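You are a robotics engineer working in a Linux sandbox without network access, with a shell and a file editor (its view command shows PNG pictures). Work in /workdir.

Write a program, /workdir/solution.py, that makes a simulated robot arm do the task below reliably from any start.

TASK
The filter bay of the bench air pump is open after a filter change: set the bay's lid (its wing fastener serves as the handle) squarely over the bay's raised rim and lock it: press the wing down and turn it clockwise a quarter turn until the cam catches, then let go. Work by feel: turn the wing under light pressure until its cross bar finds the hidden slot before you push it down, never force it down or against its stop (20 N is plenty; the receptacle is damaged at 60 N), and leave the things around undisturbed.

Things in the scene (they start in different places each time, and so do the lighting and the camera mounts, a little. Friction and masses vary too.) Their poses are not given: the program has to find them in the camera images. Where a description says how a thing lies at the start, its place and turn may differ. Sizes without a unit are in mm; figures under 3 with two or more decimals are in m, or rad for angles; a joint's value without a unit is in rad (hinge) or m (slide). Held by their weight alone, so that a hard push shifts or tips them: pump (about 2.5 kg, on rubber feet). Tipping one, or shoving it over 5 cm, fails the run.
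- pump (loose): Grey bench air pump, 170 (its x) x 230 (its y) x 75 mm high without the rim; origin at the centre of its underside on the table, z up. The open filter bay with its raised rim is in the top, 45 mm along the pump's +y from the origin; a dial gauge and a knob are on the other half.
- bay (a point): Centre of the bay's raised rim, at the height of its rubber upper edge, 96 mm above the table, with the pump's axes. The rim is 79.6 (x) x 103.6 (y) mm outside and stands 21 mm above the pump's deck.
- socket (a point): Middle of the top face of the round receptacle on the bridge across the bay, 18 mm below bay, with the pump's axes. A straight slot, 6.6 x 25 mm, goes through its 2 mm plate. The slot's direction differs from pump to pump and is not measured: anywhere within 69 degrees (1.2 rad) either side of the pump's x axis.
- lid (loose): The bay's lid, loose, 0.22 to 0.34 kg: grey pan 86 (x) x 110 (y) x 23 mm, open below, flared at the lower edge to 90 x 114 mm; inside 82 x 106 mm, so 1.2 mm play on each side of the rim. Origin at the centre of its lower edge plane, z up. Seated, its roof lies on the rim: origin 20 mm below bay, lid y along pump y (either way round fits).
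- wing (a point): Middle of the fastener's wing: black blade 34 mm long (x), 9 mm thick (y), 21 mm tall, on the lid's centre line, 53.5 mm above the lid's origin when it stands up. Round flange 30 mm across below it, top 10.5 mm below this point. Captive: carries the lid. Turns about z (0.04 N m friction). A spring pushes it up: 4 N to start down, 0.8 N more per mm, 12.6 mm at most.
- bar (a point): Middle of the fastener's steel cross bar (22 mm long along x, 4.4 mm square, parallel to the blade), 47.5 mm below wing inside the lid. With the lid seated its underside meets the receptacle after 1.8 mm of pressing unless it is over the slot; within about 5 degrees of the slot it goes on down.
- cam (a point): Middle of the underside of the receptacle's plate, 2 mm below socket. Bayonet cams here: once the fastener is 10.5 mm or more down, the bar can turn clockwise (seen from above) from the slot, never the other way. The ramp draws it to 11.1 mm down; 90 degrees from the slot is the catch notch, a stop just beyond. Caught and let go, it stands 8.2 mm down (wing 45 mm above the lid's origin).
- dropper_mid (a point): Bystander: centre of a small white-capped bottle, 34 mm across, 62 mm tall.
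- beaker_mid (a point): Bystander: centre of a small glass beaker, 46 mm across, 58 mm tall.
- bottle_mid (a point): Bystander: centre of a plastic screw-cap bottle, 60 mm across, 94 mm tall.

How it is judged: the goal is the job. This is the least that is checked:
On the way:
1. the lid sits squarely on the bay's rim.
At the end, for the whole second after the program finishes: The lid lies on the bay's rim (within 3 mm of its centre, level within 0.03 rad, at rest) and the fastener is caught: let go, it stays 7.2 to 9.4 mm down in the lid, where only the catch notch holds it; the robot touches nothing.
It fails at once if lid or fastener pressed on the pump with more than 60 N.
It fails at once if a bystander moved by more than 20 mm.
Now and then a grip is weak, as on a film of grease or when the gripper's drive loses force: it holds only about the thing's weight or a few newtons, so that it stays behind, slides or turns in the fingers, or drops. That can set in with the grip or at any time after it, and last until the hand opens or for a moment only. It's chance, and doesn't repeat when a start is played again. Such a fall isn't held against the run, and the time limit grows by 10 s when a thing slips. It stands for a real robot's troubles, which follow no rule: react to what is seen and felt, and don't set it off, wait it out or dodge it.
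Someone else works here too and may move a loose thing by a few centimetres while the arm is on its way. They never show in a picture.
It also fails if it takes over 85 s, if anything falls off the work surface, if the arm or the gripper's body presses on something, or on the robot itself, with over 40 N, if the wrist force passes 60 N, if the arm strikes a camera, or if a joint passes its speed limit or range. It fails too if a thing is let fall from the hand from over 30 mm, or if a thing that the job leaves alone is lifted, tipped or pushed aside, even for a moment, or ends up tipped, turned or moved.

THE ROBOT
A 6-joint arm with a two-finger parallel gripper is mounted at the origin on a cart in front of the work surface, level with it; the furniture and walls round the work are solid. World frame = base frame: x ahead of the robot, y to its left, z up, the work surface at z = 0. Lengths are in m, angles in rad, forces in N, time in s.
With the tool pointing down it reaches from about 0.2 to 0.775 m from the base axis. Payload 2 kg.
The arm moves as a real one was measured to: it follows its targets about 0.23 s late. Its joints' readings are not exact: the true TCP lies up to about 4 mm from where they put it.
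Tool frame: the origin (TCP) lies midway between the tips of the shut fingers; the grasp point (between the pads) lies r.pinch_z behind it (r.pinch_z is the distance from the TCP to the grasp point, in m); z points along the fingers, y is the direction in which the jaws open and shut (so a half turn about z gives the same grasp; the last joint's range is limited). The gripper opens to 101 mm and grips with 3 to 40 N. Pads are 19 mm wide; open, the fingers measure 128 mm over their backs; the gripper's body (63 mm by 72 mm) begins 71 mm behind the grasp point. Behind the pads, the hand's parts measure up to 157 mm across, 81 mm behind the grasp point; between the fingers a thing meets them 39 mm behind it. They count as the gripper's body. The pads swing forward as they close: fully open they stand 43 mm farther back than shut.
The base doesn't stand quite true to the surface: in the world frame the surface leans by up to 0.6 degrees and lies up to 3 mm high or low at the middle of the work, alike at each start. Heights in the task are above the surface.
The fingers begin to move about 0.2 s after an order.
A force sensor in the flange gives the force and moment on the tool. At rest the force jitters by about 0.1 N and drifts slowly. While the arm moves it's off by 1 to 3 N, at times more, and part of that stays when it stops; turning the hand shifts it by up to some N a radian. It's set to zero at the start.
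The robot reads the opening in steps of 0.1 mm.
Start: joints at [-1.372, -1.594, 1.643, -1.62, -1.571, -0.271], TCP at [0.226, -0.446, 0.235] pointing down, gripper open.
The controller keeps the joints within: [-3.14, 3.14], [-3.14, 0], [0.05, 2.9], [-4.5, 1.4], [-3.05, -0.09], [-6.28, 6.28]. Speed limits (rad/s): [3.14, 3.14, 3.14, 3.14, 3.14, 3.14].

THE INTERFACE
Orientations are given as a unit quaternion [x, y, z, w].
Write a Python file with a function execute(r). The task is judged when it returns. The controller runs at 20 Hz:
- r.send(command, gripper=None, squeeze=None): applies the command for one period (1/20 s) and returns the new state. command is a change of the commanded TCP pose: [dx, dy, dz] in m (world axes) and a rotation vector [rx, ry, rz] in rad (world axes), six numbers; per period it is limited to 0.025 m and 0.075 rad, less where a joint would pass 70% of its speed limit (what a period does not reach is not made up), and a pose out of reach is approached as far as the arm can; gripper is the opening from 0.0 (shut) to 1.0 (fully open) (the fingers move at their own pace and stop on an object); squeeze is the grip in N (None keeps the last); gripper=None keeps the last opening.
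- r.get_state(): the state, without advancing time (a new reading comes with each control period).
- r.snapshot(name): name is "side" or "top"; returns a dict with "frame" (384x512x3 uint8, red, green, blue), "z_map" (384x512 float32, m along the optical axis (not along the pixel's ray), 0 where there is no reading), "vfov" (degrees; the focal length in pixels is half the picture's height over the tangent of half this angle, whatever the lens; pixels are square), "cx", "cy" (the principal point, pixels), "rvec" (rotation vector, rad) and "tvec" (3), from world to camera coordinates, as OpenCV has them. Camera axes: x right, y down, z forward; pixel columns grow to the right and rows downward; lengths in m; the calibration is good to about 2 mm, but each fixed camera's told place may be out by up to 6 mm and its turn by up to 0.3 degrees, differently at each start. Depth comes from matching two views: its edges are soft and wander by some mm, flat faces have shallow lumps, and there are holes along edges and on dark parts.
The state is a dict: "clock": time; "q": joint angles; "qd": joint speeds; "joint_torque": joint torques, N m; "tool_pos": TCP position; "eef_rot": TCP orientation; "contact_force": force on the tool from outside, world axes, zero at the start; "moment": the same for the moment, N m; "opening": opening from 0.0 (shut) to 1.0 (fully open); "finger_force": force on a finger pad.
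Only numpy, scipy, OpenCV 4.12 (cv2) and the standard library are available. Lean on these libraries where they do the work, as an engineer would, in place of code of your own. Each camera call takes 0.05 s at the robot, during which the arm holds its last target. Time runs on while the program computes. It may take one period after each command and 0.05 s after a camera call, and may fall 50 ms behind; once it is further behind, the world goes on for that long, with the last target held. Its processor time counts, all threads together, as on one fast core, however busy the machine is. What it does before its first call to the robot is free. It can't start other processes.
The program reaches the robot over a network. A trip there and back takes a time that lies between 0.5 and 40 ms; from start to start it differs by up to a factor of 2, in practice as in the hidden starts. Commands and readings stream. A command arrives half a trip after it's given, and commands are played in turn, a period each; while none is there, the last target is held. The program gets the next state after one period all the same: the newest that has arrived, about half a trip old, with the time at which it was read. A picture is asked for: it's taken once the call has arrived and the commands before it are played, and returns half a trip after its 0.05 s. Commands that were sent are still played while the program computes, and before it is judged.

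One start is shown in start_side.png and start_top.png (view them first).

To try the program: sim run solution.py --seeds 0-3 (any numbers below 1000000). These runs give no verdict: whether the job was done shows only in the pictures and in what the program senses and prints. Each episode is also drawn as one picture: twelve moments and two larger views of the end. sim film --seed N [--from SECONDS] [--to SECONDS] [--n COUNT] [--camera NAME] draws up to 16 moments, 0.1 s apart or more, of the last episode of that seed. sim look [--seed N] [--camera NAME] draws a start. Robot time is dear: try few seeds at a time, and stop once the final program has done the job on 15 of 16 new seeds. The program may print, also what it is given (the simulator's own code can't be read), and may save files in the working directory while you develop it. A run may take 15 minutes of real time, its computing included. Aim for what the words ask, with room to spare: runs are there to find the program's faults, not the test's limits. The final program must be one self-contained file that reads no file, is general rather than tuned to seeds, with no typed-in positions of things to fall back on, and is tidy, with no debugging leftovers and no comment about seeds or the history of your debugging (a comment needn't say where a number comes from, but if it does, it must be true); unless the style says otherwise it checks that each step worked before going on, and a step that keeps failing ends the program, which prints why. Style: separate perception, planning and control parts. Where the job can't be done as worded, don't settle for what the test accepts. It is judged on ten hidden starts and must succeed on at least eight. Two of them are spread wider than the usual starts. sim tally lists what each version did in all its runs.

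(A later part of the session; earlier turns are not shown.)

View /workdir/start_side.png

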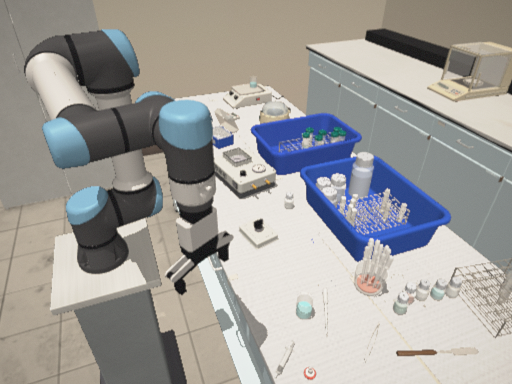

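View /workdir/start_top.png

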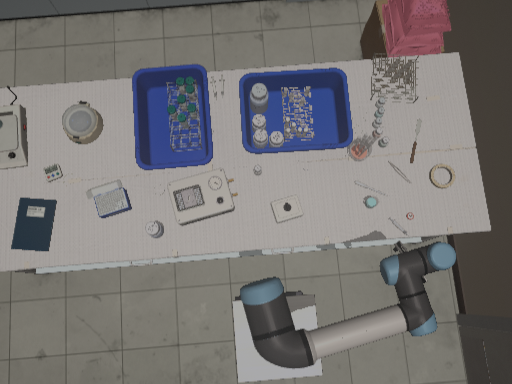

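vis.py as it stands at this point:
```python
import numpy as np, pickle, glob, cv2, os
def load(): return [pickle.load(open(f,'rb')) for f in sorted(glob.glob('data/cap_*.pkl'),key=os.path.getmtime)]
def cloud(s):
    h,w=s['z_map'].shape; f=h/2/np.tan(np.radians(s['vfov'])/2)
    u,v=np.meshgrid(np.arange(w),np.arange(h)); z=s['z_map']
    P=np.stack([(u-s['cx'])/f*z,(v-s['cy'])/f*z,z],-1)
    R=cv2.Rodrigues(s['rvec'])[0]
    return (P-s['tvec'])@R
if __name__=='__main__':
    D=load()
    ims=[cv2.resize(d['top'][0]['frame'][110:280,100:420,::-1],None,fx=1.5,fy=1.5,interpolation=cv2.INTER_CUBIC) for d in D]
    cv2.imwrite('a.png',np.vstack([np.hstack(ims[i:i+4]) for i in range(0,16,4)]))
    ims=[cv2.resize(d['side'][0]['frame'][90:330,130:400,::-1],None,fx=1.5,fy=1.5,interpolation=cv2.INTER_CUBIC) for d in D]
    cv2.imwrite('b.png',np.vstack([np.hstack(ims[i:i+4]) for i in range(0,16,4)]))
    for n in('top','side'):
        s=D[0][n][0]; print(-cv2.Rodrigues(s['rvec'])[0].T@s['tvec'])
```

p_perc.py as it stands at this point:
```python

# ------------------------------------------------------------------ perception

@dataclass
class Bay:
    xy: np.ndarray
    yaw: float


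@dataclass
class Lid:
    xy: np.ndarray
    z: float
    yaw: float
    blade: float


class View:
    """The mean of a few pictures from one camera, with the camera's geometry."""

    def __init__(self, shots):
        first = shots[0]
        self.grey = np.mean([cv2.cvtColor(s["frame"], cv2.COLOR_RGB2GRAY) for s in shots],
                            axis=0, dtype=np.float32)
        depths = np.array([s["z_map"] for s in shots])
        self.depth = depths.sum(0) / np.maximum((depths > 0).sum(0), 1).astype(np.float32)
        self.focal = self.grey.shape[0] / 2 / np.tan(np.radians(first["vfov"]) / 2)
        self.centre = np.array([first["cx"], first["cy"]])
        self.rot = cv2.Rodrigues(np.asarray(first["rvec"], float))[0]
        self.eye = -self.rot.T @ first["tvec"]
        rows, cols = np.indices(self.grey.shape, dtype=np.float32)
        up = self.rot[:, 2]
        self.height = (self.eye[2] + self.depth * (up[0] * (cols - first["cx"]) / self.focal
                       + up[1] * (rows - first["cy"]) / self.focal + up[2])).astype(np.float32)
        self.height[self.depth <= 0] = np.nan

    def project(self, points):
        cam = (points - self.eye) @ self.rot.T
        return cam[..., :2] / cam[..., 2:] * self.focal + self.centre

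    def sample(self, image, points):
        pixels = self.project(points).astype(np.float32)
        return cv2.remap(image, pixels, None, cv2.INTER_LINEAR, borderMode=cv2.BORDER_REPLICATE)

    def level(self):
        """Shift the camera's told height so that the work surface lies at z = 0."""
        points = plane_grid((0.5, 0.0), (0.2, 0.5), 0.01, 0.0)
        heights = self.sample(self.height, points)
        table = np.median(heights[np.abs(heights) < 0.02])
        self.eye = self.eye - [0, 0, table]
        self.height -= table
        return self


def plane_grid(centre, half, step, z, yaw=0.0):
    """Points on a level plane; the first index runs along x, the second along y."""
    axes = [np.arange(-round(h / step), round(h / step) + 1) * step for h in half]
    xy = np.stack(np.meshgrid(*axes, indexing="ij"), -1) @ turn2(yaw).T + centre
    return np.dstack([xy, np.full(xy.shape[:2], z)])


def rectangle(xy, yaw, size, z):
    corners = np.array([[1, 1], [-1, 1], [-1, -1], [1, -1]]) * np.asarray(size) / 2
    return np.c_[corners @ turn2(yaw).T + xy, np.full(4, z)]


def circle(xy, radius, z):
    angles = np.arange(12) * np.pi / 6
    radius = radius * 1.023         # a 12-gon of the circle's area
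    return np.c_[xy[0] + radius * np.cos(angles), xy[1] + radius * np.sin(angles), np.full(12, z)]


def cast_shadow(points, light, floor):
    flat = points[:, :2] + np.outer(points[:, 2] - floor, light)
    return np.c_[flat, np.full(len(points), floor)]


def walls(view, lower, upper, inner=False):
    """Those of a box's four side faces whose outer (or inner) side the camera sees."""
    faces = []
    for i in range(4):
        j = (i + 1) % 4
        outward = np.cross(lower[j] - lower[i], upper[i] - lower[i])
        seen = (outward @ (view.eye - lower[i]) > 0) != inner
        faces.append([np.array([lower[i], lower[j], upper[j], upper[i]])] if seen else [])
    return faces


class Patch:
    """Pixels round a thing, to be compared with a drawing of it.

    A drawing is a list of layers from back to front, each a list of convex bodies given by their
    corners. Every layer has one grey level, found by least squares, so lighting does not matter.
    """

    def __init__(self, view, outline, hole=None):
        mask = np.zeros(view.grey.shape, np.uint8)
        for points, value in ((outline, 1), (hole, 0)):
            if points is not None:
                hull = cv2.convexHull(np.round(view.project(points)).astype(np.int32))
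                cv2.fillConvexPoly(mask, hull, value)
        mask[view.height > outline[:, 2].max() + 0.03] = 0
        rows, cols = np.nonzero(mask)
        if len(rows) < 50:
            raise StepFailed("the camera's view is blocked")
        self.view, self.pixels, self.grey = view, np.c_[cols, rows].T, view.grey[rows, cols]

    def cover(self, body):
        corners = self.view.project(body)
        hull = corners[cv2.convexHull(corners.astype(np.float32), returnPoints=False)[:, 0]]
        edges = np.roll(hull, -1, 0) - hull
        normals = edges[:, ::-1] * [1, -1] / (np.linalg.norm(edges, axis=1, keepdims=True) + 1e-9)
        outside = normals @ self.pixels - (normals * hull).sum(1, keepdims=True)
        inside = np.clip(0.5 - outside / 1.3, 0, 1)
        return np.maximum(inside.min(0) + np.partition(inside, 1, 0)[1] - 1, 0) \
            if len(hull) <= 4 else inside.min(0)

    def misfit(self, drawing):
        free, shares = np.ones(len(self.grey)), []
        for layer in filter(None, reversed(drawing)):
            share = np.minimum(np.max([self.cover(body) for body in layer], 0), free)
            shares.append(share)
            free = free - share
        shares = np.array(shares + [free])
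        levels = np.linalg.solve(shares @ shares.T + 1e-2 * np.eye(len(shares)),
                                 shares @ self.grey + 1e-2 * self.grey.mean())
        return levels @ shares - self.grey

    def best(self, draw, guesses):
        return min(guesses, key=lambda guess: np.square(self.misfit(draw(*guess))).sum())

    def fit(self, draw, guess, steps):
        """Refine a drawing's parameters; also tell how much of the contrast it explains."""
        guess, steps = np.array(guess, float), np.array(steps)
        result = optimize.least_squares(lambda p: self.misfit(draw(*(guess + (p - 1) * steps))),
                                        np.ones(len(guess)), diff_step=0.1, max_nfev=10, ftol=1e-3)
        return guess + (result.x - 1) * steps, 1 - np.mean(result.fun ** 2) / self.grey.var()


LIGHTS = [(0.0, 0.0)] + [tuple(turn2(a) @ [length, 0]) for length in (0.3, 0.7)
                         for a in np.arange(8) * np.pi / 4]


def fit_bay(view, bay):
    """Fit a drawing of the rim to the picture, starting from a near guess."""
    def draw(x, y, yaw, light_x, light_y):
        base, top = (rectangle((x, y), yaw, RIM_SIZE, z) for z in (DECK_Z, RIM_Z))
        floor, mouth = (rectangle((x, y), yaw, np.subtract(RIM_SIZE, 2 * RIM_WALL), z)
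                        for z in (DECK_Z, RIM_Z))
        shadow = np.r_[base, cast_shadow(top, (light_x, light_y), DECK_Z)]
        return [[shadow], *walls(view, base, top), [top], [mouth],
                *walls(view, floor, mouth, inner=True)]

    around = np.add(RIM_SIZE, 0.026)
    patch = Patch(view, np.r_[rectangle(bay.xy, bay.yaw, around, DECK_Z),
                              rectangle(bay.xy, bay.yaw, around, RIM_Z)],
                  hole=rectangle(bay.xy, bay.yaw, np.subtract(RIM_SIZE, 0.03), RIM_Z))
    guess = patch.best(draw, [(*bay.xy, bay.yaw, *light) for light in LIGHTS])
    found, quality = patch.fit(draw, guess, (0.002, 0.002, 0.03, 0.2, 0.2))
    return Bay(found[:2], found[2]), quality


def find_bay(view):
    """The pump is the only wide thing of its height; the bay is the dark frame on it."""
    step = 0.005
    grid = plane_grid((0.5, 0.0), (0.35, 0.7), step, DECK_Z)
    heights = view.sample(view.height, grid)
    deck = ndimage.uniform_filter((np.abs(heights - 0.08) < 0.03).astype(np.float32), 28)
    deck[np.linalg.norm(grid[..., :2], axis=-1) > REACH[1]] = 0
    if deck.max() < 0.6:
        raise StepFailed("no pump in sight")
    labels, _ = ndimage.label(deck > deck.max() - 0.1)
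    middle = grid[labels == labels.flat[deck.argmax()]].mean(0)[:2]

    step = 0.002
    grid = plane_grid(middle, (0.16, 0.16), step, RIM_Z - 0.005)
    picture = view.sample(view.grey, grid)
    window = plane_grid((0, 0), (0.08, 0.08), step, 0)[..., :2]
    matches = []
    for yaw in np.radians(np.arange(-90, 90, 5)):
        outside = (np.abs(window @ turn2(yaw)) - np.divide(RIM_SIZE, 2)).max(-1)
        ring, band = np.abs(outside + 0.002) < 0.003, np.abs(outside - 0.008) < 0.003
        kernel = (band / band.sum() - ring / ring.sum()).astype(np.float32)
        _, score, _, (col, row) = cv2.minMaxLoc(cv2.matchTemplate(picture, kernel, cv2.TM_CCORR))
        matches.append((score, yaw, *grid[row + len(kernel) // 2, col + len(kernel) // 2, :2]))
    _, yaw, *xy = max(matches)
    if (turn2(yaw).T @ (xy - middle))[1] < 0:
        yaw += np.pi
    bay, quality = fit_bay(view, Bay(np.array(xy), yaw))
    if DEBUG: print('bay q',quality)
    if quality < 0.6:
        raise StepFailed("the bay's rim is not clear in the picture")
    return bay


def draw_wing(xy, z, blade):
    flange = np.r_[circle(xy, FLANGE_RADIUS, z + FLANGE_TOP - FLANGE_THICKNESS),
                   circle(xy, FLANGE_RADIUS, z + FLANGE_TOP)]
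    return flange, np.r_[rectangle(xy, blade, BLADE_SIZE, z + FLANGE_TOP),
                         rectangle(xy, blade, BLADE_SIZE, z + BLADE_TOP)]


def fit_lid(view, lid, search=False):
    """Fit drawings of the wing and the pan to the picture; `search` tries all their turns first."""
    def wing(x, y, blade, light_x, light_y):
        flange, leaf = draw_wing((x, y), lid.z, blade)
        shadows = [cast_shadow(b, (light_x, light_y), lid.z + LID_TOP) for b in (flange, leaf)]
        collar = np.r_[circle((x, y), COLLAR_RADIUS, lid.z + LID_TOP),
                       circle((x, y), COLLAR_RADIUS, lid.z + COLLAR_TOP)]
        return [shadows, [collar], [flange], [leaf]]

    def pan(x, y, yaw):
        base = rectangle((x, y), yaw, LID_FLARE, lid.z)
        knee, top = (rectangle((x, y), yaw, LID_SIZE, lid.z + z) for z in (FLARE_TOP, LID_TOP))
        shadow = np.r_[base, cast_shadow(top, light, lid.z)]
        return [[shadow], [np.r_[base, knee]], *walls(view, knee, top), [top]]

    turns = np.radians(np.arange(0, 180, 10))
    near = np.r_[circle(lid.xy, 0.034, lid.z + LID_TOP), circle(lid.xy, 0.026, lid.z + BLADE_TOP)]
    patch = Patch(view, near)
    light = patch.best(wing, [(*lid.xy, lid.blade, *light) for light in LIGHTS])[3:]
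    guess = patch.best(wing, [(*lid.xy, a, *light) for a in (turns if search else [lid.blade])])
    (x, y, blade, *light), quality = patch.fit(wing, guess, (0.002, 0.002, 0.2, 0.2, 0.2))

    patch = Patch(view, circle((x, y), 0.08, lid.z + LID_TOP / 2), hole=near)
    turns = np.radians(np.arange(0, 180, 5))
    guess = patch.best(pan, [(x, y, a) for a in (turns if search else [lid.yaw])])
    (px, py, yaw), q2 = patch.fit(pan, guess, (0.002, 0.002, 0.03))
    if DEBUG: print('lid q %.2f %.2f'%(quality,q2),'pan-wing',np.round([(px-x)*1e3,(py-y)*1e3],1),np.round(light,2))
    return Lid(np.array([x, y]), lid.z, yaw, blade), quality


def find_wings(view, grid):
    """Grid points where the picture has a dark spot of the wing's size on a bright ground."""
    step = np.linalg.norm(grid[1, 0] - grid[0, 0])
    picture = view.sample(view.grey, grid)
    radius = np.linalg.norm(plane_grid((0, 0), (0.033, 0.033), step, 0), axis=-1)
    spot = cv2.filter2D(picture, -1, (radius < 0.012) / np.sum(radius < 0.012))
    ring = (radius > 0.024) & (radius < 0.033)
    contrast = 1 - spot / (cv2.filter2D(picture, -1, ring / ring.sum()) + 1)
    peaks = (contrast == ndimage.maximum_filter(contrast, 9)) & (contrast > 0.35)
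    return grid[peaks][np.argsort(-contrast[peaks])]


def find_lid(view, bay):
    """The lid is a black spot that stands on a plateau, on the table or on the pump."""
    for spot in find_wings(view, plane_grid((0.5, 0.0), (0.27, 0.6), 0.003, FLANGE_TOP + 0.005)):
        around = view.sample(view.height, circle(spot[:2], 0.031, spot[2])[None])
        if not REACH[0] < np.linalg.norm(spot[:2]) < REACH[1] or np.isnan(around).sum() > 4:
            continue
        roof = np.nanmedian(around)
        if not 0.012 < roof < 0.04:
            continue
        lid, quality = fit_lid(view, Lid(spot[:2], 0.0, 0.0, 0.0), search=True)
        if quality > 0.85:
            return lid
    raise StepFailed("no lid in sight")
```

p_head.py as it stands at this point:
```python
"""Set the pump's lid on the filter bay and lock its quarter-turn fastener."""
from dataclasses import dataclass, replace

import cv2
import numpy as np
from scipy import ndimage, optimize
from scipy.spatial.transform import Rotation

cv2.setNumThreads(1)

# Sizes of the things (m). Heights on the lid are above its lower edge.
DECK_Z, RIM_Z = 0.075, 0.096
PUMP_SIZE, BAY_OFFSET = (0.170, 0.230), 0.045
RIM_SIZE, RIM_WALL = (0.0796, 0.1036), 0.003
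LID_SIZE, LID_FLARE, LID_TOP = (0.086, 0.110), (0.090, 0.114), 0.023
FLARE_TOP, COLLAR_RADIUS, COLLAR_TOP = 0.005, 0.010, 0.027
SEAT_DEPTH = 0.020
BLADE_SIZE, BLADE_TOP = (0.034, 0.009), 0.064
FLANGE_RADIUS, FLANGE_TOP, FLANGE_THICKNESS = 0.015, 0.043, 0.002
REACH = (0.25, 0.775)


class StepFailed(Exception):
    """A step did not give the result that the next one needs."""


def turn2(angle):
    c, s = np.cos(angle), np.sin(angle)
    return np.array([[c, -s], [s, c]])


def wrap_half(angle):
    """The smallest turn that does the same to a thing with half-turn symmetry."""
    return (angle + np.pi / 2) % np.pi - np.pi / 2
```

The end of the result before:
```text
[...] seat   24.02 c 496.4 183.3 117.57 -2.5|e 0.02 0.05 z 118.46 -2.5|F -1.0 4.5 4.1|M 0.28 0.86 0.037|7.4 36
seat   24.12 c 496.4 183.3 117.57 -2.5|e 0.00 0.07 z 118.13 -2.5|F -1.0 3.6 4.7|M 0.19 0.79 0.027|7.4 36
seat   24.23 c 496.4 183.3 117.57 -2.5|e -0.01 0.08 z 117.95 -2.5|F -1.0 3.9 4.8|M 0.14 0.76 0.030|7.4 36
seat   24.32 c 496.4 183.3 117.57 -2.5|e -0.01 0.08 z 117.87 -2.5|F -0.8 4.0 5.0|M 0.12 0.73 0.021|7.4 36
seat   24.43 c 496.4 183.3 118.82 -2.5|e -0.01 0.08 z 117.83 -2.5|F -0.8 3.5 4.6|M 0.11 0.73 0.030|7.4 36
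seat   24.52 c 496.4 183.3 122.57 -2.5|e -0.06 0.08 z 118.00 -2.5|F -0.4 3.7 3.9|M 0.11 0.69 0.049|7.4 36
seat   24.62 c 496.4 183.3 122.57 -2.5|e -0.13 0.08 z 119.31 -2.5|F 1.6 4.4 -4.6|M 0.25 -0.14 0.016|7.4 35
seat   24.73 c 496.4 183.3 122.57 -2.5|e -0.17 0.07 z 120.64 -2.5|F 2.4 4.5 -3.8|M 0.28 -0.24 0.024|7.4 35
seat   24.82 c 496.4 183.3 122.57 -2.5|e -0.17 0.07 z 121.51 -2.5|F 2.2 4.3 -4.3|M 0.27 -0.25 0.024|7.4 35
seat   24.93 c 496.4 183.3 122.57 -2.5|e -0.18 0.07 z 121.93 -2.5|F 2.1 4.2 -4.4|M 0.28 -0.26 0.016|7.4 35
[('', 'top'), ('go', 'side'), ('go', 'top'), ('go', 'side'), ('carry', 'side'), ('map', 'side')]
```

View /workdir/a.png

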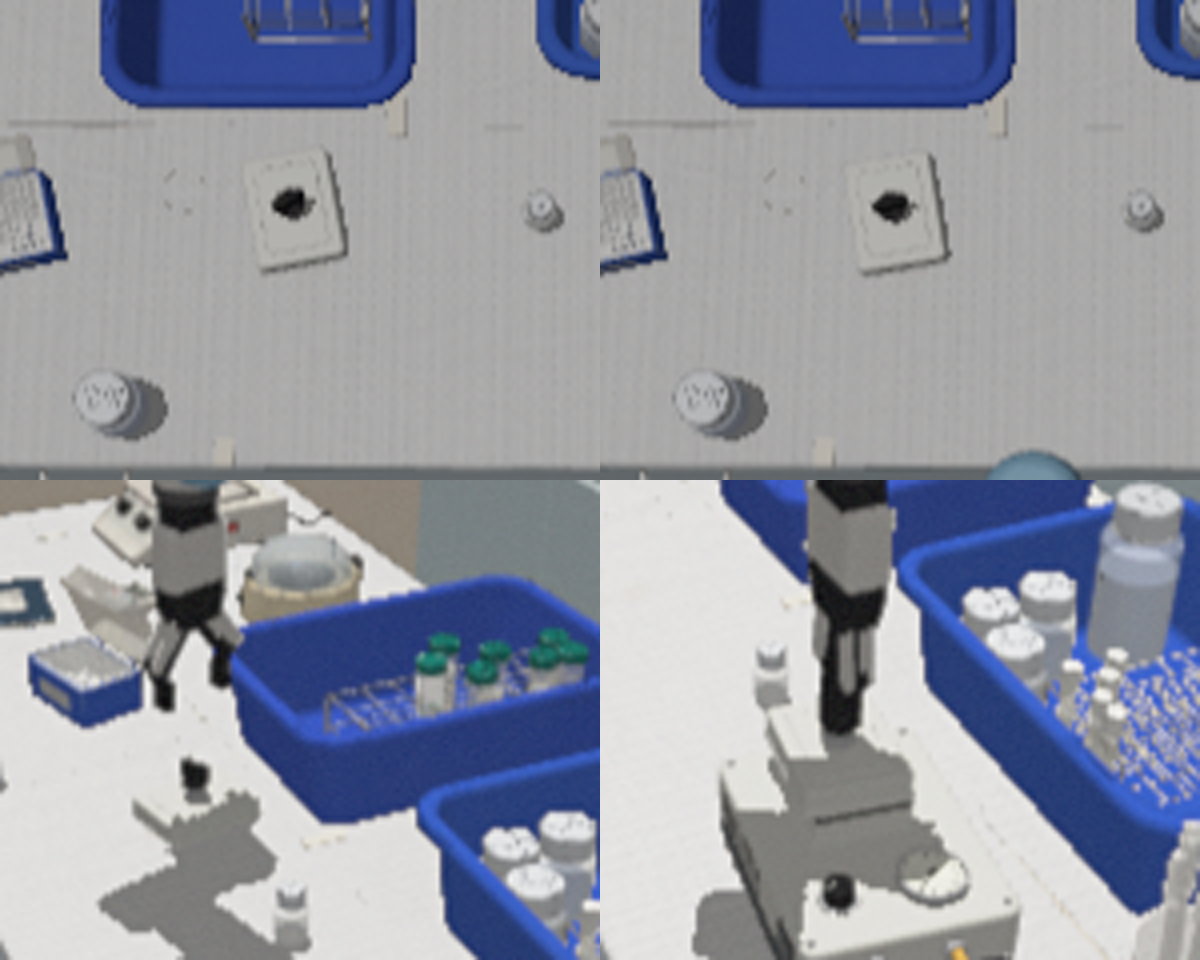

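```bash
cd /workdir; python3 - <<'E'
import pickle,numpy as np
for f in ('5912','5059'):
    L=pickle.load(open('data/log_%s.pkl'%f,'rb')); A=np.array([l[1:] for l in L if l[0] in('seat','map')]); 
    w0=np.mean([l[10:16] for l in L if l[0]=='carry'][-4:],0); W=A[:,9:15]-w0
    from scipy import ndimage as ni
    lab,n=ni.label(W[:,2]>5)
    for k in range(1,n+1):
        w=W[lab==k]
        if len(w)<40: continue
        w=ni.uniform_filter1d(w,3,axis=0)[1:]
        c=np.linalg.lstsq(w[:,[0,2]],w[:,4],rcond=None)[0]; c2=np.linalg.lstsq(w[:,[1,2]],w[:,3],rcond=None)[0]
        print(f,len(w),c.round(3),c2.round(3),w[-10:].mean(0).round(2))
E
python3 - <<'E'
from vis import *
for d in load()[:4]:
    P=cloud(d['top'][0]); f=d['top'][0]['frame'].astype(int); m=(f[...,2]>f[...,0]+50)&(d['top'][0]['z_map']>0)&(abs(P[...,1])<.5)&(P[...,0]>.55)
    print(np.percentile(P[m][:,2],[90,98]),np.percentile(P[m][:,0],.5))
    m=(d['top'][0]['z_map']>0)&(P[...,0]>.4)&(P[...,0]<.75)&(P[...,1]<-.36)&(P[...,1]>-.7)&(P[...,2]>.08); print(P[m].min(0),P[m].max(0))
E
```

```text
5912 55 [-0.278 -0.001] [ 0.336 -0.049] [ 0.03 -0.13  8.28 -0.45 -0.03  0.02]
5912 55 [-0.335 -0.012] [ 0.315 -0.01 ] [ 0.16  0.07  8.35 -0.1  -0.13  0.  ]
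5912 54 [-0.275  0.003] [ 0.389 -0.054] [ 0.07  0.03  8.32 -0.44  0.01  0.01]
5912 55 [-0.262  0.008] [ 0.321 -0.044] [-0.09  0.11  8.22 -0.38  0.07  0.03]
5912 54 [-0.378 -0.044] [ 0.309 -0.008] [-0.02  0.03  8.6  -0.05 -0.38  0.  ]
5912 55 [-0.251  0.021] [ 0.325 -0.012] [ 0.03  0.    8.41 -0.15  0.16 -0.01]
5912 49 [-0.327 -0.006] [ 0.361 -0.061] [ 0.02  0.09  8.77 -0.49 -0.03  0.03]
5059 55 [-0.383 -0.036] [0.354 0.007] [ 0.    0.03  8.51  0.09 -0.33 -0.03]
5059 54 [-0.363  0.005] [ 0.28  -0.007] [ 0.18 -0.09  8.72 -0.07  0.01 -0.  ]
5059 49 [-0.352 -0.012] [ 0.439 -0.068] [ 0.07  0.02  8.82 -0.59 -0.11  0.02]
[0.11867483 0.12839946] 0.6715395466225245
[ 0.67132137 -0.46374383  0.08058434] [ 0.74613795 -0.36050509  0.14210902]
[0.11787281 0.12567168] 0.6679486590615785
[ 0.67611582 -0.44700102  0.08046265] [ 0.73554762 -0.36438013  0.12849313]
[0.12632735 0.13557906] 0.6775727851617424
[ 0.67386704 -0.44898942  0.08076067] [ 0.74856484 -0.36039327  0.14855033]
[0.12457535 0.13318239] 0.6799203612709313
[ 0.68043481 -0.45042434  0.08041353] [ 0.74920909 -0.36939569  0.14513777]
```

```bash
cd /workdir; python3 - <<'E'
s=open('p_perc.py').read()
s=s.replace("    if DEBUG: print('bay q',quality)\n","")
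s=s.replace("    if DEBUG: print('lid q %.2f %.2f'%(quality,q2),'pan-wing',np.round([(px-x)*1e3,(py-y)*1e3],1),np.round(light,2))\n","")
s=s[:s.index("def fit_lid")]
s+='''def fit_lid(view, xy, z):
    """Fit drawings of the wing and of the pan to the picture, starting from a near guess."""
    def wing(x, y, blade, light_x, light_y):
        collar = cylinder((x, y), COLLAR_RADIUS, z + LID_TOP, z + COLLAR_TOP)
        flange = cylinder((x, y), FLANGE_RADIUS, z + FLANGE_BOTTOM, z + FLANGE_TOP)
        leaf = np.r_[rectangle((x, y), blade, BLADE_SIZE, z + FLANGE_TOP),
                     rectangle((x, y), blade, BLADE_SIZE, z + BLADE_TOP)]
        shadows = [cast_shadow(body, (light_x, light_y), z + LID_TOP) for body in (flange, leaf)]
        return [shadows, [collar], [flange], [leaf]]

    def pan(x, y, yaw):
        base = rectangle((x, y), yaw, LID_FLARE, z)
        knee, top = (rectangle((x, y), yaw, LID_SIZE, z + h) for h in (FLARE_TOP, LID_TOP))
        shadow = np.r_[base, cast_shadow(top, light, z)]
        return [[shadow], [np.r_[base, knee]], *walls(view, knee, top), [top]]

    turns = np.radians(np.arange(0, 180, 5))
    near = np.r_[circle(xy, 0.034, z + LID_TOP), circle(xy, 0.026, z + BLADE_TOP)]
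    patch = Patch(view, near)
    guess = (*xy, 0.0, 0.0, 0.0)
    for _ in range(2):
        guess = patch.best(wing, [(*guess[:2], a, *guess[3:]) for a in turns[::3]])
        guess = patch.best(wing, [(*guess[:3], *light) for light in LIGHTS])
        guess, quality = patch.fit(wing, guess, (0.002, 0.002, 0.2, 0.2, 0.2))
    x, y, blade, *light = guess

    patch = Patch(view, circle((x, y), 0.08, z + LID_TOP / 2), hole=near)
    guess = patch.best(pan, [(x, y, a) for a in turns])
    (_, _, yaw), _ = patch.fit(pan, guess, (0.002, 0.002, 0.03))
    return Lid(np.array([x, y]), z, yaw, blade), quality


def dark_spots(view, centre, half, z, yaw=0.0):
    """Places on a level plane that show a wing-sized dark spot on a bright ground, darkest first."""
    step = 0.002 if max(half) < 0.1 else 0.003
    grid = plane_grid(centre, np.add(half, 0.03), step, z, yaw)
    picture = view.sample(view.grey, grid)
    radius = np.linalg.norm(plane_grid((0, 0), (0.033, 0.033), step, 0), axis=-1)
    disc, ring = radius < 0.012, (radius > 0.024) & (radius < 0.033)
    contrast = 1 - (cv2.filter2D(picture, -1, disc / disc.sum())
                    / (cv2.filter2D(picture, -1, ring / ring.sum()) + 1))
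    peaks = (contrast == ndimage.maximum_filter(contrast, 9)) & (contrast > 0.25)
    peaks &= (np.abs((grid[..., :2] - centre) @ turn2(yaw)) <= half).all(-1)
    return grid[peaks][np.argsort(-contrast[peaks])]


def find_spot(view, centre, half, z, yaw=0.0):
    """The darkest spot that the depth also puts at about the height z, or None."""
    for spot in dark_spots(view, centre, half, z, yaw):
        heights = view.sample(view.height, plane_grid(spot[:2], (0.006, 0.006), 0.003, z))
        if np.isnan(heights).all() or abs(np.nanmedian(heights) - z) < 0.02:
            return spot
    return None


def find_knob(view, bay):
    """The pump's black knob: a mark that shows from the side whether the pump has moved."""
    controls = bay.xy + turn2(bay.yaw) @ [0, -0.11]
    return find_spot(view, controls, (0.07, 0.04), RIM_Z - 0.008, bay.yaw)


def has_moved(view, spot):
    return spot is not None and find_spot(view, spot[:2], (0.008, 0.008), spot[2]) is None


def find_lid(view, bay):
    """The lid is a black spot on a plateau, which may lie on the table or on the pump."""
    for spot in dark_spots(view, (0.5, 0.0), (0.25, 0.58), FLANGE_TOP + 0.005):
        if not REACH[0] < np.linalg.norm(spot[:2]) < REACH[1]:
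            continue
        around = view.sample(view.height, circle(spot[:2], 0.031, spot[2])[None])
        if np.isnan(around).sum() > 4:
            continue
        z = np.nanmedian(around) - LID_TOP
        if not -0.011 < z < RIM_Z + 0.015:
            continue
        z = z if z > 0.013 else 0.0
        xy = (spot + (view.eye - spot) * z / (view.eye[2] - spot[2]))[:2]
        on_controls = (np.abs((xy - bay.xy) @ turn2(bay.yaw) + [0, 0.11]) < [0.085, 0.05]).all()
        if on_controls and z < DECK_Z - 0.008:
            continue
        lid, quality = fit_lid(view, xy, z)
        if quality > 0.85:
            return lid
    raise StepFailed("no lid in sight")
'''
s=s.replace('''def cast_shadow(''','''def cylinder(xy, radius, bottom, top):
    return np.r_[circle(xy, radius, bottom), circle(xy, radius, top)]


def cast_shadow(''')
open('p_perc.py','w').write(s)
s=open('p_head.py').read()
s=s.replace("FLANGE_RADIUS, FLANGE_TOP, FLANGE_THICKNESS = 0.015, 0.043, 0.002","FLANGE_RADIUS, FLANGE_BOTTOM, FLANGE_TOP = 0.015, 0.041, 0.043")
s=s.replace("from dataclasses import dataclass, replace","from dataclasses import dataclass")
s=s.replace("REACH = (0.25, 0.775)\n","""LID_WEIGHT = 2.75                                   # N, the middle of its range

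# The fastener: its spring (N, N/m) and how far down the wing is (m) at each stage.
SPRING_PRELOAD, SPRING_RATE = 4.0, 800.0
PLATE_DEPTH, TURN_DEPTH, CAUGHT_DEPTH = 0.0018, 0.0114, (0.0072, 0.0094)

# The robot.
PERIOD = 0.05
REACH = (0.25, 0.775)
FULL_OPENING = 0.101
ARM_STIFFNESS = 12e3                                # N/m, vertical
SENSOR_ARM = 0.33                                   # m, moment per sideways force on the held lid
""")
s=s.replace('''def turn2(''','''class GripLost(StepFailed):
    """The wing is no longer firmly between the fingers."""


def turn2(''')
open('p_head.py','w').write(s)
E
cat > p_plan.py <<'E'


# -------------------------------------------------------------------- planning

CLEAR_Z = 0.135         # above the pump, the bottles and the bins


def nearest_yaw(axis, yaw):
    """The hand's yaw nearest to `yaw` that lays its x axis along `axis`."""
    return yaw + wrap_half(axis - yaw)


def tip_setback(opening):
    """How far the fingertips stand behind the TCP: they swing on arcs."""
    link, start = 0.055, 0.06
    return link * (np.cos(start) - np.sqrt(1 - (np.sin(start) + opening / 2 / link) ** 2))


def lookout_empty(xy):
    """Drawn in towards the base, the arm leaves the whole bench open to the top camera."""
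    return np.r_[0.3 * xy / np.linalg.norm(xy), CLEAR_Z + 0.015]


def lookout_loaded(bay):
    """Right of the bay the arm does not hide it, and the carried lid stays over the bench."""
    return np.array([min(bay.xy[0], 0.5), bay.xy[1] - 0.2])


class RimSearch:
    """A belief about where the rim is, sharpened by where the lid touches it when it misses.

    A lid that is too far along one axis rests on its trailing wall. One that is off along both
    rests on the two points where its walls cross the rim. All is in the bay's axes.
    """
    STEP, CAPTURE = 0.0005, 0.0032

    def __init__(self):
        self.places = plane_grid((0, 0), (0.016, 0.016), self.STEP, 0)[..., :2]
        self.belief = (1 + (self.places ** 2).sum(-1) / 0.006 ** 2) ** -2

    def best_place(self):
        chance = ndimage.gaussian_filter(self.belief, 0.0018 / self.STEP, mode="constant")
        return self.places.reshape(-1, 2)[chance.argmax()]

    def missed(self, place, contact):
        error = place - self.places
        off = np.abs(error) > self.CAPTURE
        wall = -np.sign(error) * np.divide(RIM_SIZE, 2)
        across = wall * [1, -1] - error * [0, 1], wall * [-1, 1] - error * [1, 0]
        first = np.where(off[..., :1], across[0], wall)
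        second = np.where(off[..., 1:], across[1], wall)
        span = second - first
        along = ((contact - first) * span).sum(-1) / ((span ** 2).sum(-1) + 1e-12)
        miss = first + np.clip(along, 0, 1)[..., None] * span - contact
        self.belief *= np.where(off.any(-1), np.exp(-(miss ** 2).sum(-1) / (2 * 0.008 ** 2)), 0) + 0.02
E
cat > p_ctrl.py <<'E'


# --------------------------------------------------------------------- control

class Arm:
    """Moves the downward-pointing hand, and keeps its commanded pose and its tared wrench."""

    def __init__(self, robot):
        self.robot = robot
        self.state = robot.get_state()
        self.target = np.array(self.state["tool_pos"])
        self.target_yaw = 0.0
        self.target_yaw = self.yaw
        self.zero = np.zeros(6)
        self.holding = False

    @property
    def pos(self):
        return np.array(self.state["tool_pos"])

    @property
    def yaw(self):
        x, y, _ = Rotation.from_quat(self.state["eef_rot"]).apply([1, 0, 0])
        return self.target_yaw + (np.arctan2(y, x) - self.target_yaw + np.pi) % (2 * np.pi) - np.pi

    @property
    def opening(self):
        return self.state["opening"] * FULL_OPENING

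    @property
    def wrench(self):
        return np.r_[self.state["contact_force"], self.state["moment"]] - self.zero

    @property
    def push(self):
        return self.wrench[2]

    def look(self, camera, count=1):
        return View([self.robot.snapshot(camera) for _ in range(count)]).level()

    def step(self, shift=(0, 0, 0), turn=0.0, **hand):
        self.state = self.robot.send([*shift, 0, 0, turn], **hand)
        self.target = self.target + shift
        self.target_yaw += turn
        if self.holding and (abs(self.opening - BLADE_SIZE[1]) > 0.004
                             or self.state["finger_force"] < 15):
            self.holding = False
            raise GripLost(f"the grip gave way (opening {self.opening * 1e3:.1f} mm, "
                           f"{self.state['finger_force']:.0f} N)")

    def wait(self, seconds, **hand):
        """Hold still; returns the mean wrench."""
        wrenches = []
        for _ in range(round(seconds / PERIOD)):
            self.step(**hand)
            wrenches.append(self.wrench)
        return np.mean(wrenches, 0)

    def settle(self):
        for _ in range(12):
            if np.abs(self.state["qd"]).max() < 0.012:
                break
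            self.step()

    def tare(self, carried=0.0):
        """Zero the wrench at rest, so that `push` is the force on the hand from below."""
        self.settle()
        self.zero = self.zero + self.wait(0.2) + [0, 0, carried, 0, 0, 0]

    def halt(self, rise=0.0):
        """Take back what the arm has not yet followed."""
        self.step(np.clip(self.pos + [0, 0, rise] - self.target, -0.014, 0.014),
                  np.clip(self.yaw - self.target_yaw, -0.07, 0.07))

    def move(self, xy=None, z=None, yaw=None, speed=0.4, **hand):
        goal = np.r_[self.target[:2] if xy is None else xy, self.target[2] if z is None else z]
        shift, turn = goal - self.target, 0.0 if yaw is None else yaw - self.target_yaw
        length = np.linalg.norm(shift)
        seconds = max(np.pi / 2 * length / speed, np.pi / 2 * abs(turn) / 1.45, 1.8 * length ** 0.5)
        profile = (1 - np.cos(np.linspace(0, np.pi, int(seconds / PERIOD) + 2))) / 2
        for share in np.diff(profile):
            self.step(shift * share, turn * share, **hand)
            if np.linalg.norm(self.wrench[:3]) > 25 and np.dot(self.wrench[:3], shift) < 0:
                self.halt()
                raise StepFailed("the hand ran into something")

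    def descend(self, z, speed, force):
        """Go down to z; returns the height at which `force` was met on the way, or None."""
        for _ in range(int((self.target[2] - z) / speed / PERIOD) + 7):
            if self.push > force:
                height = self.pos[2]
                self.halt()
                return height
            self.step((0, 0, np.clip(z - self.target[2], -speed * PERIOD, 0)))
        return None

    def open_to(self, opening):
        self.holding = False
        for _ in range(20):
            self.step(gripper=opening / FULL_OPENING)
            if abs(self.opening - opening) < 0.006:
                break

    def close(self, squeeze):
        """Close until the fingers stop; returns the opening."""
        self.wait(0.25, gripper=0.0, squeeze=squeeze)
        for _ in range(20):
            before = self.opening
            self.step()
            if abs(self.opening - before) < 0.0002 and (self.state["finger_force"] > 1
                                                        or self.opening < 0.001):
                break
        return self.opening


def centre_wing(arm, xy, z, yaw):
    """Pinch the blade on its faces and then on its ends, which slides it onto the hand's axis."""
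    wide, low = 0.055, z + FLANGE_TOP + 0.007
    above = z + BLADE_TOP + 0.007 - tip_setback(wide)
    arm.move(xy, above, yaw, speed=0.2, gripper=wide / FULL_OPENING)
    for size, turn in ((BLADE_SIZE[1], np.pi / 2), (BLADE_SIZE[0], None)):
        arm.tare()
        if arm.descend(low, 0.03, 3.0) is not None:
            raise StepFailed("a finger came down on the lid")
        width = arm.close(10)
        arm.open_to(wide)
        if abs(width - size) > 0.004:
            raise StepFailed(f"pinched {width * 1e3:.1f} mm in place of {size * 1e3:.0f} mm")
        if turn:
            arm.move(z=above + 0.003)
            arm.move(yaw=yaw + turn)


def grip_wing(arm, z, margin=0.007):
    """Grip the blade below the hand with the fingertips on the flange; returns the TCP's height."""
    loose = 0.018
    arm.open_to(loose)
    arm.tare()
    flange = z + FLANGE_TOP - tip_setback(loose)
    touch = arm.descend(flange - margin, 0.02, 2.5)
    if touch is None or touch > flange + margin:
        raise StepFailed("the wing's flange is not where it should be")
    height = touch + tip_setback(loose) - tip_setback(BLADE_SIZE[1])
    arm.move(z=height - 0.0005)
    if abs(arm.close(40) - BLADE_SIZE[1]) > 0.003:
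        raise StepFailed("the blade is not between the fingers")
    arm.wait(0.1)
    arm.holding = True
    return height


def try_rim(arm, engaged_z):
    """Lower the lid, yielding sideways so that its flare can guide it onto the rim.

    Returns None once it is over the rim, or else the point (from the lid's centre) it rests on.
    """
    pressure, calm, touching = 6.0, [], 0
    while arm.pos[2] > engaged_z:
        wrench = arm.wrench
        contact = wrench[2] + LID_WEIGHT
        touching += contact > 2
        calm = calm + [wrench] if contact > 6.5 and np.linalg.norm(wrench[:2]) < 0.9 else []
        if len(calm) >= 6 or touching > 80:
            fx, fy, fz, mx, my, _ = np.mean(calm or [wrench], 0)
            return np.array([-my - SENSOR_ARM * fx, mx - SENSOR_ARM * fy]) / max(fz + LID_WEIGHT, 2)
        sideways = np.clip(wrench[:2] * 5e-5, -0.0002, 0.0002) * (contact > 1.5)
        down = np.clip((wrench[2] - pressure) * 1e-4, -0.0006, 0.0003)
        arm.step((*sideways, down))
    arm.halt()
    return None


def centre_on_rim(arm, yaw):
    """Feel both sides of the lid's play along each axis and stop midway."""
    for axis in turn2(yaw).T:
        sides = []
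        for direction in (axis, -axis):
            start = arm.target[:2]
            while (arm.wrench[4] * direction[0] - arm.wrench[3] * direction[1]) / SENSOR_ARM < 2.0:
                if (arm.target[:2] - start) @ direction > 0.007:
                    raise StepFailed("the lid does not enclose the rim")
                arm.step((*direction * 0.0003, 0))
            sides.append(arm.pos[:2] @ axis)
            arm.move(arm.pos[:2] - direction * 0.001)
        arm.move(arm.target[:2] + axis * (np.mean(sides) - arm.target[:2] @ axis))
        print("   play", (sides[0] - sides[1]) * 1e3)


def hold_force(arm, force, turn=0.0):
    arm.step((0, 0, np.clip((arm.push - force) * 6e-6, -1e-4, 2e-4)), turn)


def press_to(arm, depth, top):
    """Command the wing `depth` below `top`, allowing for the arm's give under the spring."""
    return top - depth - (SPRING_PRELOAD + SPRING_RATE * depth) / ARM_STIFFNESS


def find_slot(arm, top, turn_rate):
    """Turn the wing under light pressure until its bar drops; returns the hand's yaw there."""
    pressure, start = 10.0, arm.target_yaw
    arm.move(z=top - PLATE_DEPTH - pressure / ARM_STIFFNESS, speed=0.01)
    arm.wait(0.3)
    for _ in range(40):
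        if arm.push > pressure - 1.5:
            break
        if top - arm.pos[2] > PLATE_DEPTH + 0.001:
            return arm.yaw
        arm.step((0, 0, -0.00006))
    while abs(arm.target_yaw - start) < np.pi * 1.1:
        hold_force(arm, pressure, turn_rate * PERIOD)
        if arm.push < 7.3:
            yaw = arm.yaw
            arm.halt()
            arm.move(yaw=yaw + np.sign(turn_rate) * np.radians(2))
            return arm.target_yaw
        if abs(arm.wrench[5]) > 0.4:
            arm.halt()
            raise StepFailed("the wing sticks")
    raise StepFailed("no slot")


def lock(arm, top):
    slot = find_slot(arm, top, np.radians(25))
    print(arm.state['clock'], 'slot', np.degrees(slot))
    if arm.descend(press_to(arm, TURN_DEPTH, top), 0.008, 17.0) is not None:
        raise StepFailed("the bar does not go down the slot")
    print('down', (top - arm.pos[2]) * 1e3, arm.push)
    turn_cam(arm, slot)
    unload(arm, top)


def turn_cam(arm, slot):
    base = arm.wrench[5]
    while slot - arm.target_yaw < np.radians(110) and arm.wrench[5] - base < 0.3:
        arm.step(turn=-np.radians(45 if slot - arm.target_yaw < np.radians(75) else 12) * PERIOD)
    arm.halt()
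    print('stop', np.degrees(slot - arm.yaw))
    arm.move(yaw=arm.yaw + np.radians(3))
    arm.wait(0.2)


def unload(arm, top):
    while arm.push > 2 and arm.pos[2] < top:
        arm.step((0, 0, 0.0002))
    print('caught', (top - arm.pos[2]) * 1e3)
    arm.halt()
    arm.wait(0.3)


# -------------------------------------------------------------------- the task

def execute(r):
    arm = Arm(r)
    top = arm.look("top", 2)
    bay = find_bay(top)
    lid = find_lid(top, bay)
    yaw = nearest_yaw(lid.blade, arm.target_yaw)
    arm.move(lid.xy, CLEAR_Z, yaw, gripper=0.55)
    spot = find_spot(arm.look("side"), lid.xy, (0.06, 0.06), FLANGE_TOP + 0.007)
    xy = lid.xy
    if spot is not None:
        gap = spot[:2] - lid.xy
        xy = lid.xy + gap * (0.7 if np.linalg.norm(gap) < 0.02 else 1)
        print('side', gap * 1e3)
    centre_wing(arm, xy, 0, yaw)
    arm.move(z=CLEAR_Z)
    out = lookout_empty(xy)
    arm.move(out[:2], out[2], yaw, gripper=0.18)
    arm.wait(0.1)
    top = arm.look("top", 2)
    knob = find_knob(arm.look("side"), bay)
    bay0, bay = bay, find_bay(top)
    lid = find_lid(top, bay)
    offset = xy - lid.xy
    print('offset', offset * 1e3, 'blade', np.degrees(wrap_half(lid.blade - yaw)), 'bay moved', (bay.xy - bay0.xy) * 1e3, knob)
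    arm.move(xy, CLEAR_Z)
    arm.move(z=BLADE_TOP + 0.007, speed=0.25)
    base = grip_wing(arm, 0)
    arm.move(z=base + CLEAR_Z, speed=0.3)
    aim = bay.xy + offset
    arm.move(aim, yaw=yaw + wrap_half(bay.yaw - lid.yaw))
    arm.move(z=base + RIM_Z + 0.007, speed=0.15)
    print('moved', has_moved(arm.look("side"), knob))
    arm.tare(LID_WEIGHT)
    search = RimSearch()
    for _ in range(7):
        arm.move(aim + turn2(bay.yaw) @ search.best_place())
        contact = try_rim(arm, base + RIM_Z - 0.013)
        if contact is None:
            break
        place = (arm.pos[:2] - aim) @ turn2(bay.yaw)
        print(arm.state['clock'], 'miss', place * 1e3, contact @ turn2(bay.yaw) * 1e3, (arm.pos[2] - base) * 1e3)
        search.missed(place, contact @ turn2(bay.yaw))
        arm.move(z=arm.pos[2] + 0.007)
        arm.wait(0.1)
    else:
        return
    centre_on_rim(arm, bay.yaw)
    print(arm.state['clock'], 'ERR', (arm.target[:2] - aim) * 1e3, 'travel', bay.xy - lid.xy, 'eye', top.eye)
    seat = arm.descend(base + RIM_Z - SEAT_DEPTH - 0.006, 0.005, 1.0)
    print('seat', (seat - base) * 1e3)
    lock(arm, seat)
    arm.open_to(0.03)
    arm.move(z=arm.target[2] + 0.06)
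E
cat > harness.py <<'E'


import sys as _s, pickle as _p, os as _o, traceback as _tb
_execute=execute
class _Wrap:
    def __init__(s,r): s.r=r; s.log=[]; s.shots=[]; s.st=r.get_state(); s.c=np.array(s.st['tool_pos']); s.y=s._y(s.st); s.pinch_z=r.pinch_z
    def _y(s,st): q=st['eef_rot']; return 2*np.arctan2(q[1],q[0])
    def get_state(s): return s.r.get_state()
    def snapshot(s,n): x=s.r.snapshot(n); s.shots.append((s.st['clock'],n,x)); return x
    def send(s,c,**k):
        st=s.st=s.r.send(c,**k); s.c=s.c+c[:3]; s.y+=c[5]; f=_s._getframe(2)
        while f.f_code.co_name in('move','wait','settle','halt','descend','hold_force','tare','close','open_to'): f=f.f_back
        s.log.append((f.f_code.co_name,st['clock'],*s.c,s.y,*st['tool_pos'],s.y+(s._y(st)-s.y+np.pi)%(2*np.pi)-np.pi,*st['contact_force'],*st['moment'],st['opening'],st['finger_force']))
        return st
def execute(r):
    np.set_printoptions(precision=3,suppress=True)
    w=_Wrap(r)
    try: _execute(w)
    except Exception: print(_tb.format_exc()[-500:])
    n='data/run_%d.pkl'%int(abs(w.shots[0][2]['tvec'][0])*1e6); _p.dump(w.log,open(n,'wb')); _p.dump(w.shots,open(n.replace('run_','shots_'),'wb')); print(n)
E
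cat > mk.sh <<'E'
cat p_head.py p_perc.py p_plan.py p_ctrl.py > solution.py; cat solution.py harness.py > dev.py
E
sh mk.sh; sim run dev.py --seeds 0-3
```

```text
seed 0: ran (43.85 s, 0.37 s of it while the program computed)
  peaks (forces smoothed over 0.04 s; joint_speed as a share of its limit): {'wrist_N': 13.77, 'joint_speed': 0.54}
  printed:
    side [-4.  4.]
    offset [1.478 4.562] blade -16.619335705002236 bay moved [-0.023  0.04 ] [ 0.477 -0.273  0.088]
    moved False
    24.4333 miss [-0.084  0.684] [ 10.173 -22.593] 92.79484385987253
    26.2833 miss [-6.13  -4.196] [42.012  9.181] 93.46753044084002
       play 2.8841104256727146
       play 3.0786752108758892
    30.9333 ERR [ 1.855 -6.458] travel [-0.046 -0.464] eye [0.172 0.067 1.906]
    seat 76.42564356725332
    34.6833 slot 29.06538361622482
    down 11.437277712369035 13.008156275391999
    stop 98.19919147281902
    caught 8.135780405647386
    data/run_67036.pkl
seed 1: ran (39.18 s, 0.36 s of it while the program computed)
  peaks (forces smoothed over 0.04 s; joint_speed as a share of its limit): {'wrist_N': 14.05, 'joint_speed': 0.43}
  printed:
    side [  6. -16.]
    offset [  9.229 -12.493] blade -2.2678410159315754 bay moved [-0.018  0.023] [0.49  0.051 0.088]
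    moved False
       play 2.898151947287708
       play 2.8924643166425845
    25.9583 ERR [-0.466  3.763] travel [-0.013  0.387] eye [0.172 0.056 1.911]
    seat 78.19222839781665
    30.0583 slot 46.3675612326839
    down 11.550933037763084 13.286928600878873
    stop 96.90176317453742
    caught 8.174512599688974
    data/run_63322.pkl
seed 2: ran (38.43 s, 0.35 s of it while the program computed)
  peaks (forces smoothed over 0.04 s; joint_speed as a share of its limit): {'wrist_N': 13.83, 'joint_speed': 0.57}; upsets: ['lid was moved 19 mm at 2.6 s']
  printed:
    side [12. -6.]
    offset [-2.306 -0.807] blade 5.324709980239568 bay moved [ 0.297 -0.073] [ 0.426 -0.153  0.088]
    moved False
       play 2.890502301984288
       play 3.1146539344920585
    25.8583 ERR [ 0.254 -0.946] travel [-0.105 -0.2  ] eye [0.158 0.049 1.935]
    seat 76.8933281562518
    28.7083 slot -173.5903963495357
    down 11.635429494660066 13.210400266931552
    stop 106.6148408765701
    caught 8.162957622238329
    data/run_73417.pkl
seed 3: ran (10.05 s, 0.19 s of it while the program computed)
  peaks (forces smoothed over 0.04 s; joint_speed as a share of its limit): {'wrist_N': 4.56, 'joint_speed': 0.58}; upsets: ['lid was moved 25 mm at 1.3 s']
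  printed:
    side [-16.  16.]
    Traceback (most recent call last):
      File "/workdir/dev.py", line 717, in execute
        try: _execute(w)
             ~~~~~~~~^^^
      File "/workdir/dev.py", line 660, in execute
        centre_wing(arm, xy, 0, yaw)
        ~~~~~~~~~~~^^^^^^^^^^^^^^^^^
      File "/workdir/dev.py", line 519, in centre_wing
        raise StepFailed("a finger came down on the lid")
    program.StepFailed: a finger came down on the lid
    
    data/run_60955.pkl
seed 0 drawn, picture: /workdir/pics/film_24_0.png
seed 1 drawn, picture: /workdir/pics/film_24_1.png
seed 2 drawn, picture: /workdir/pics/film_24_2.png
seed 3 drawn, picture: /workdir/pics/film_24_3.png
4 run
```

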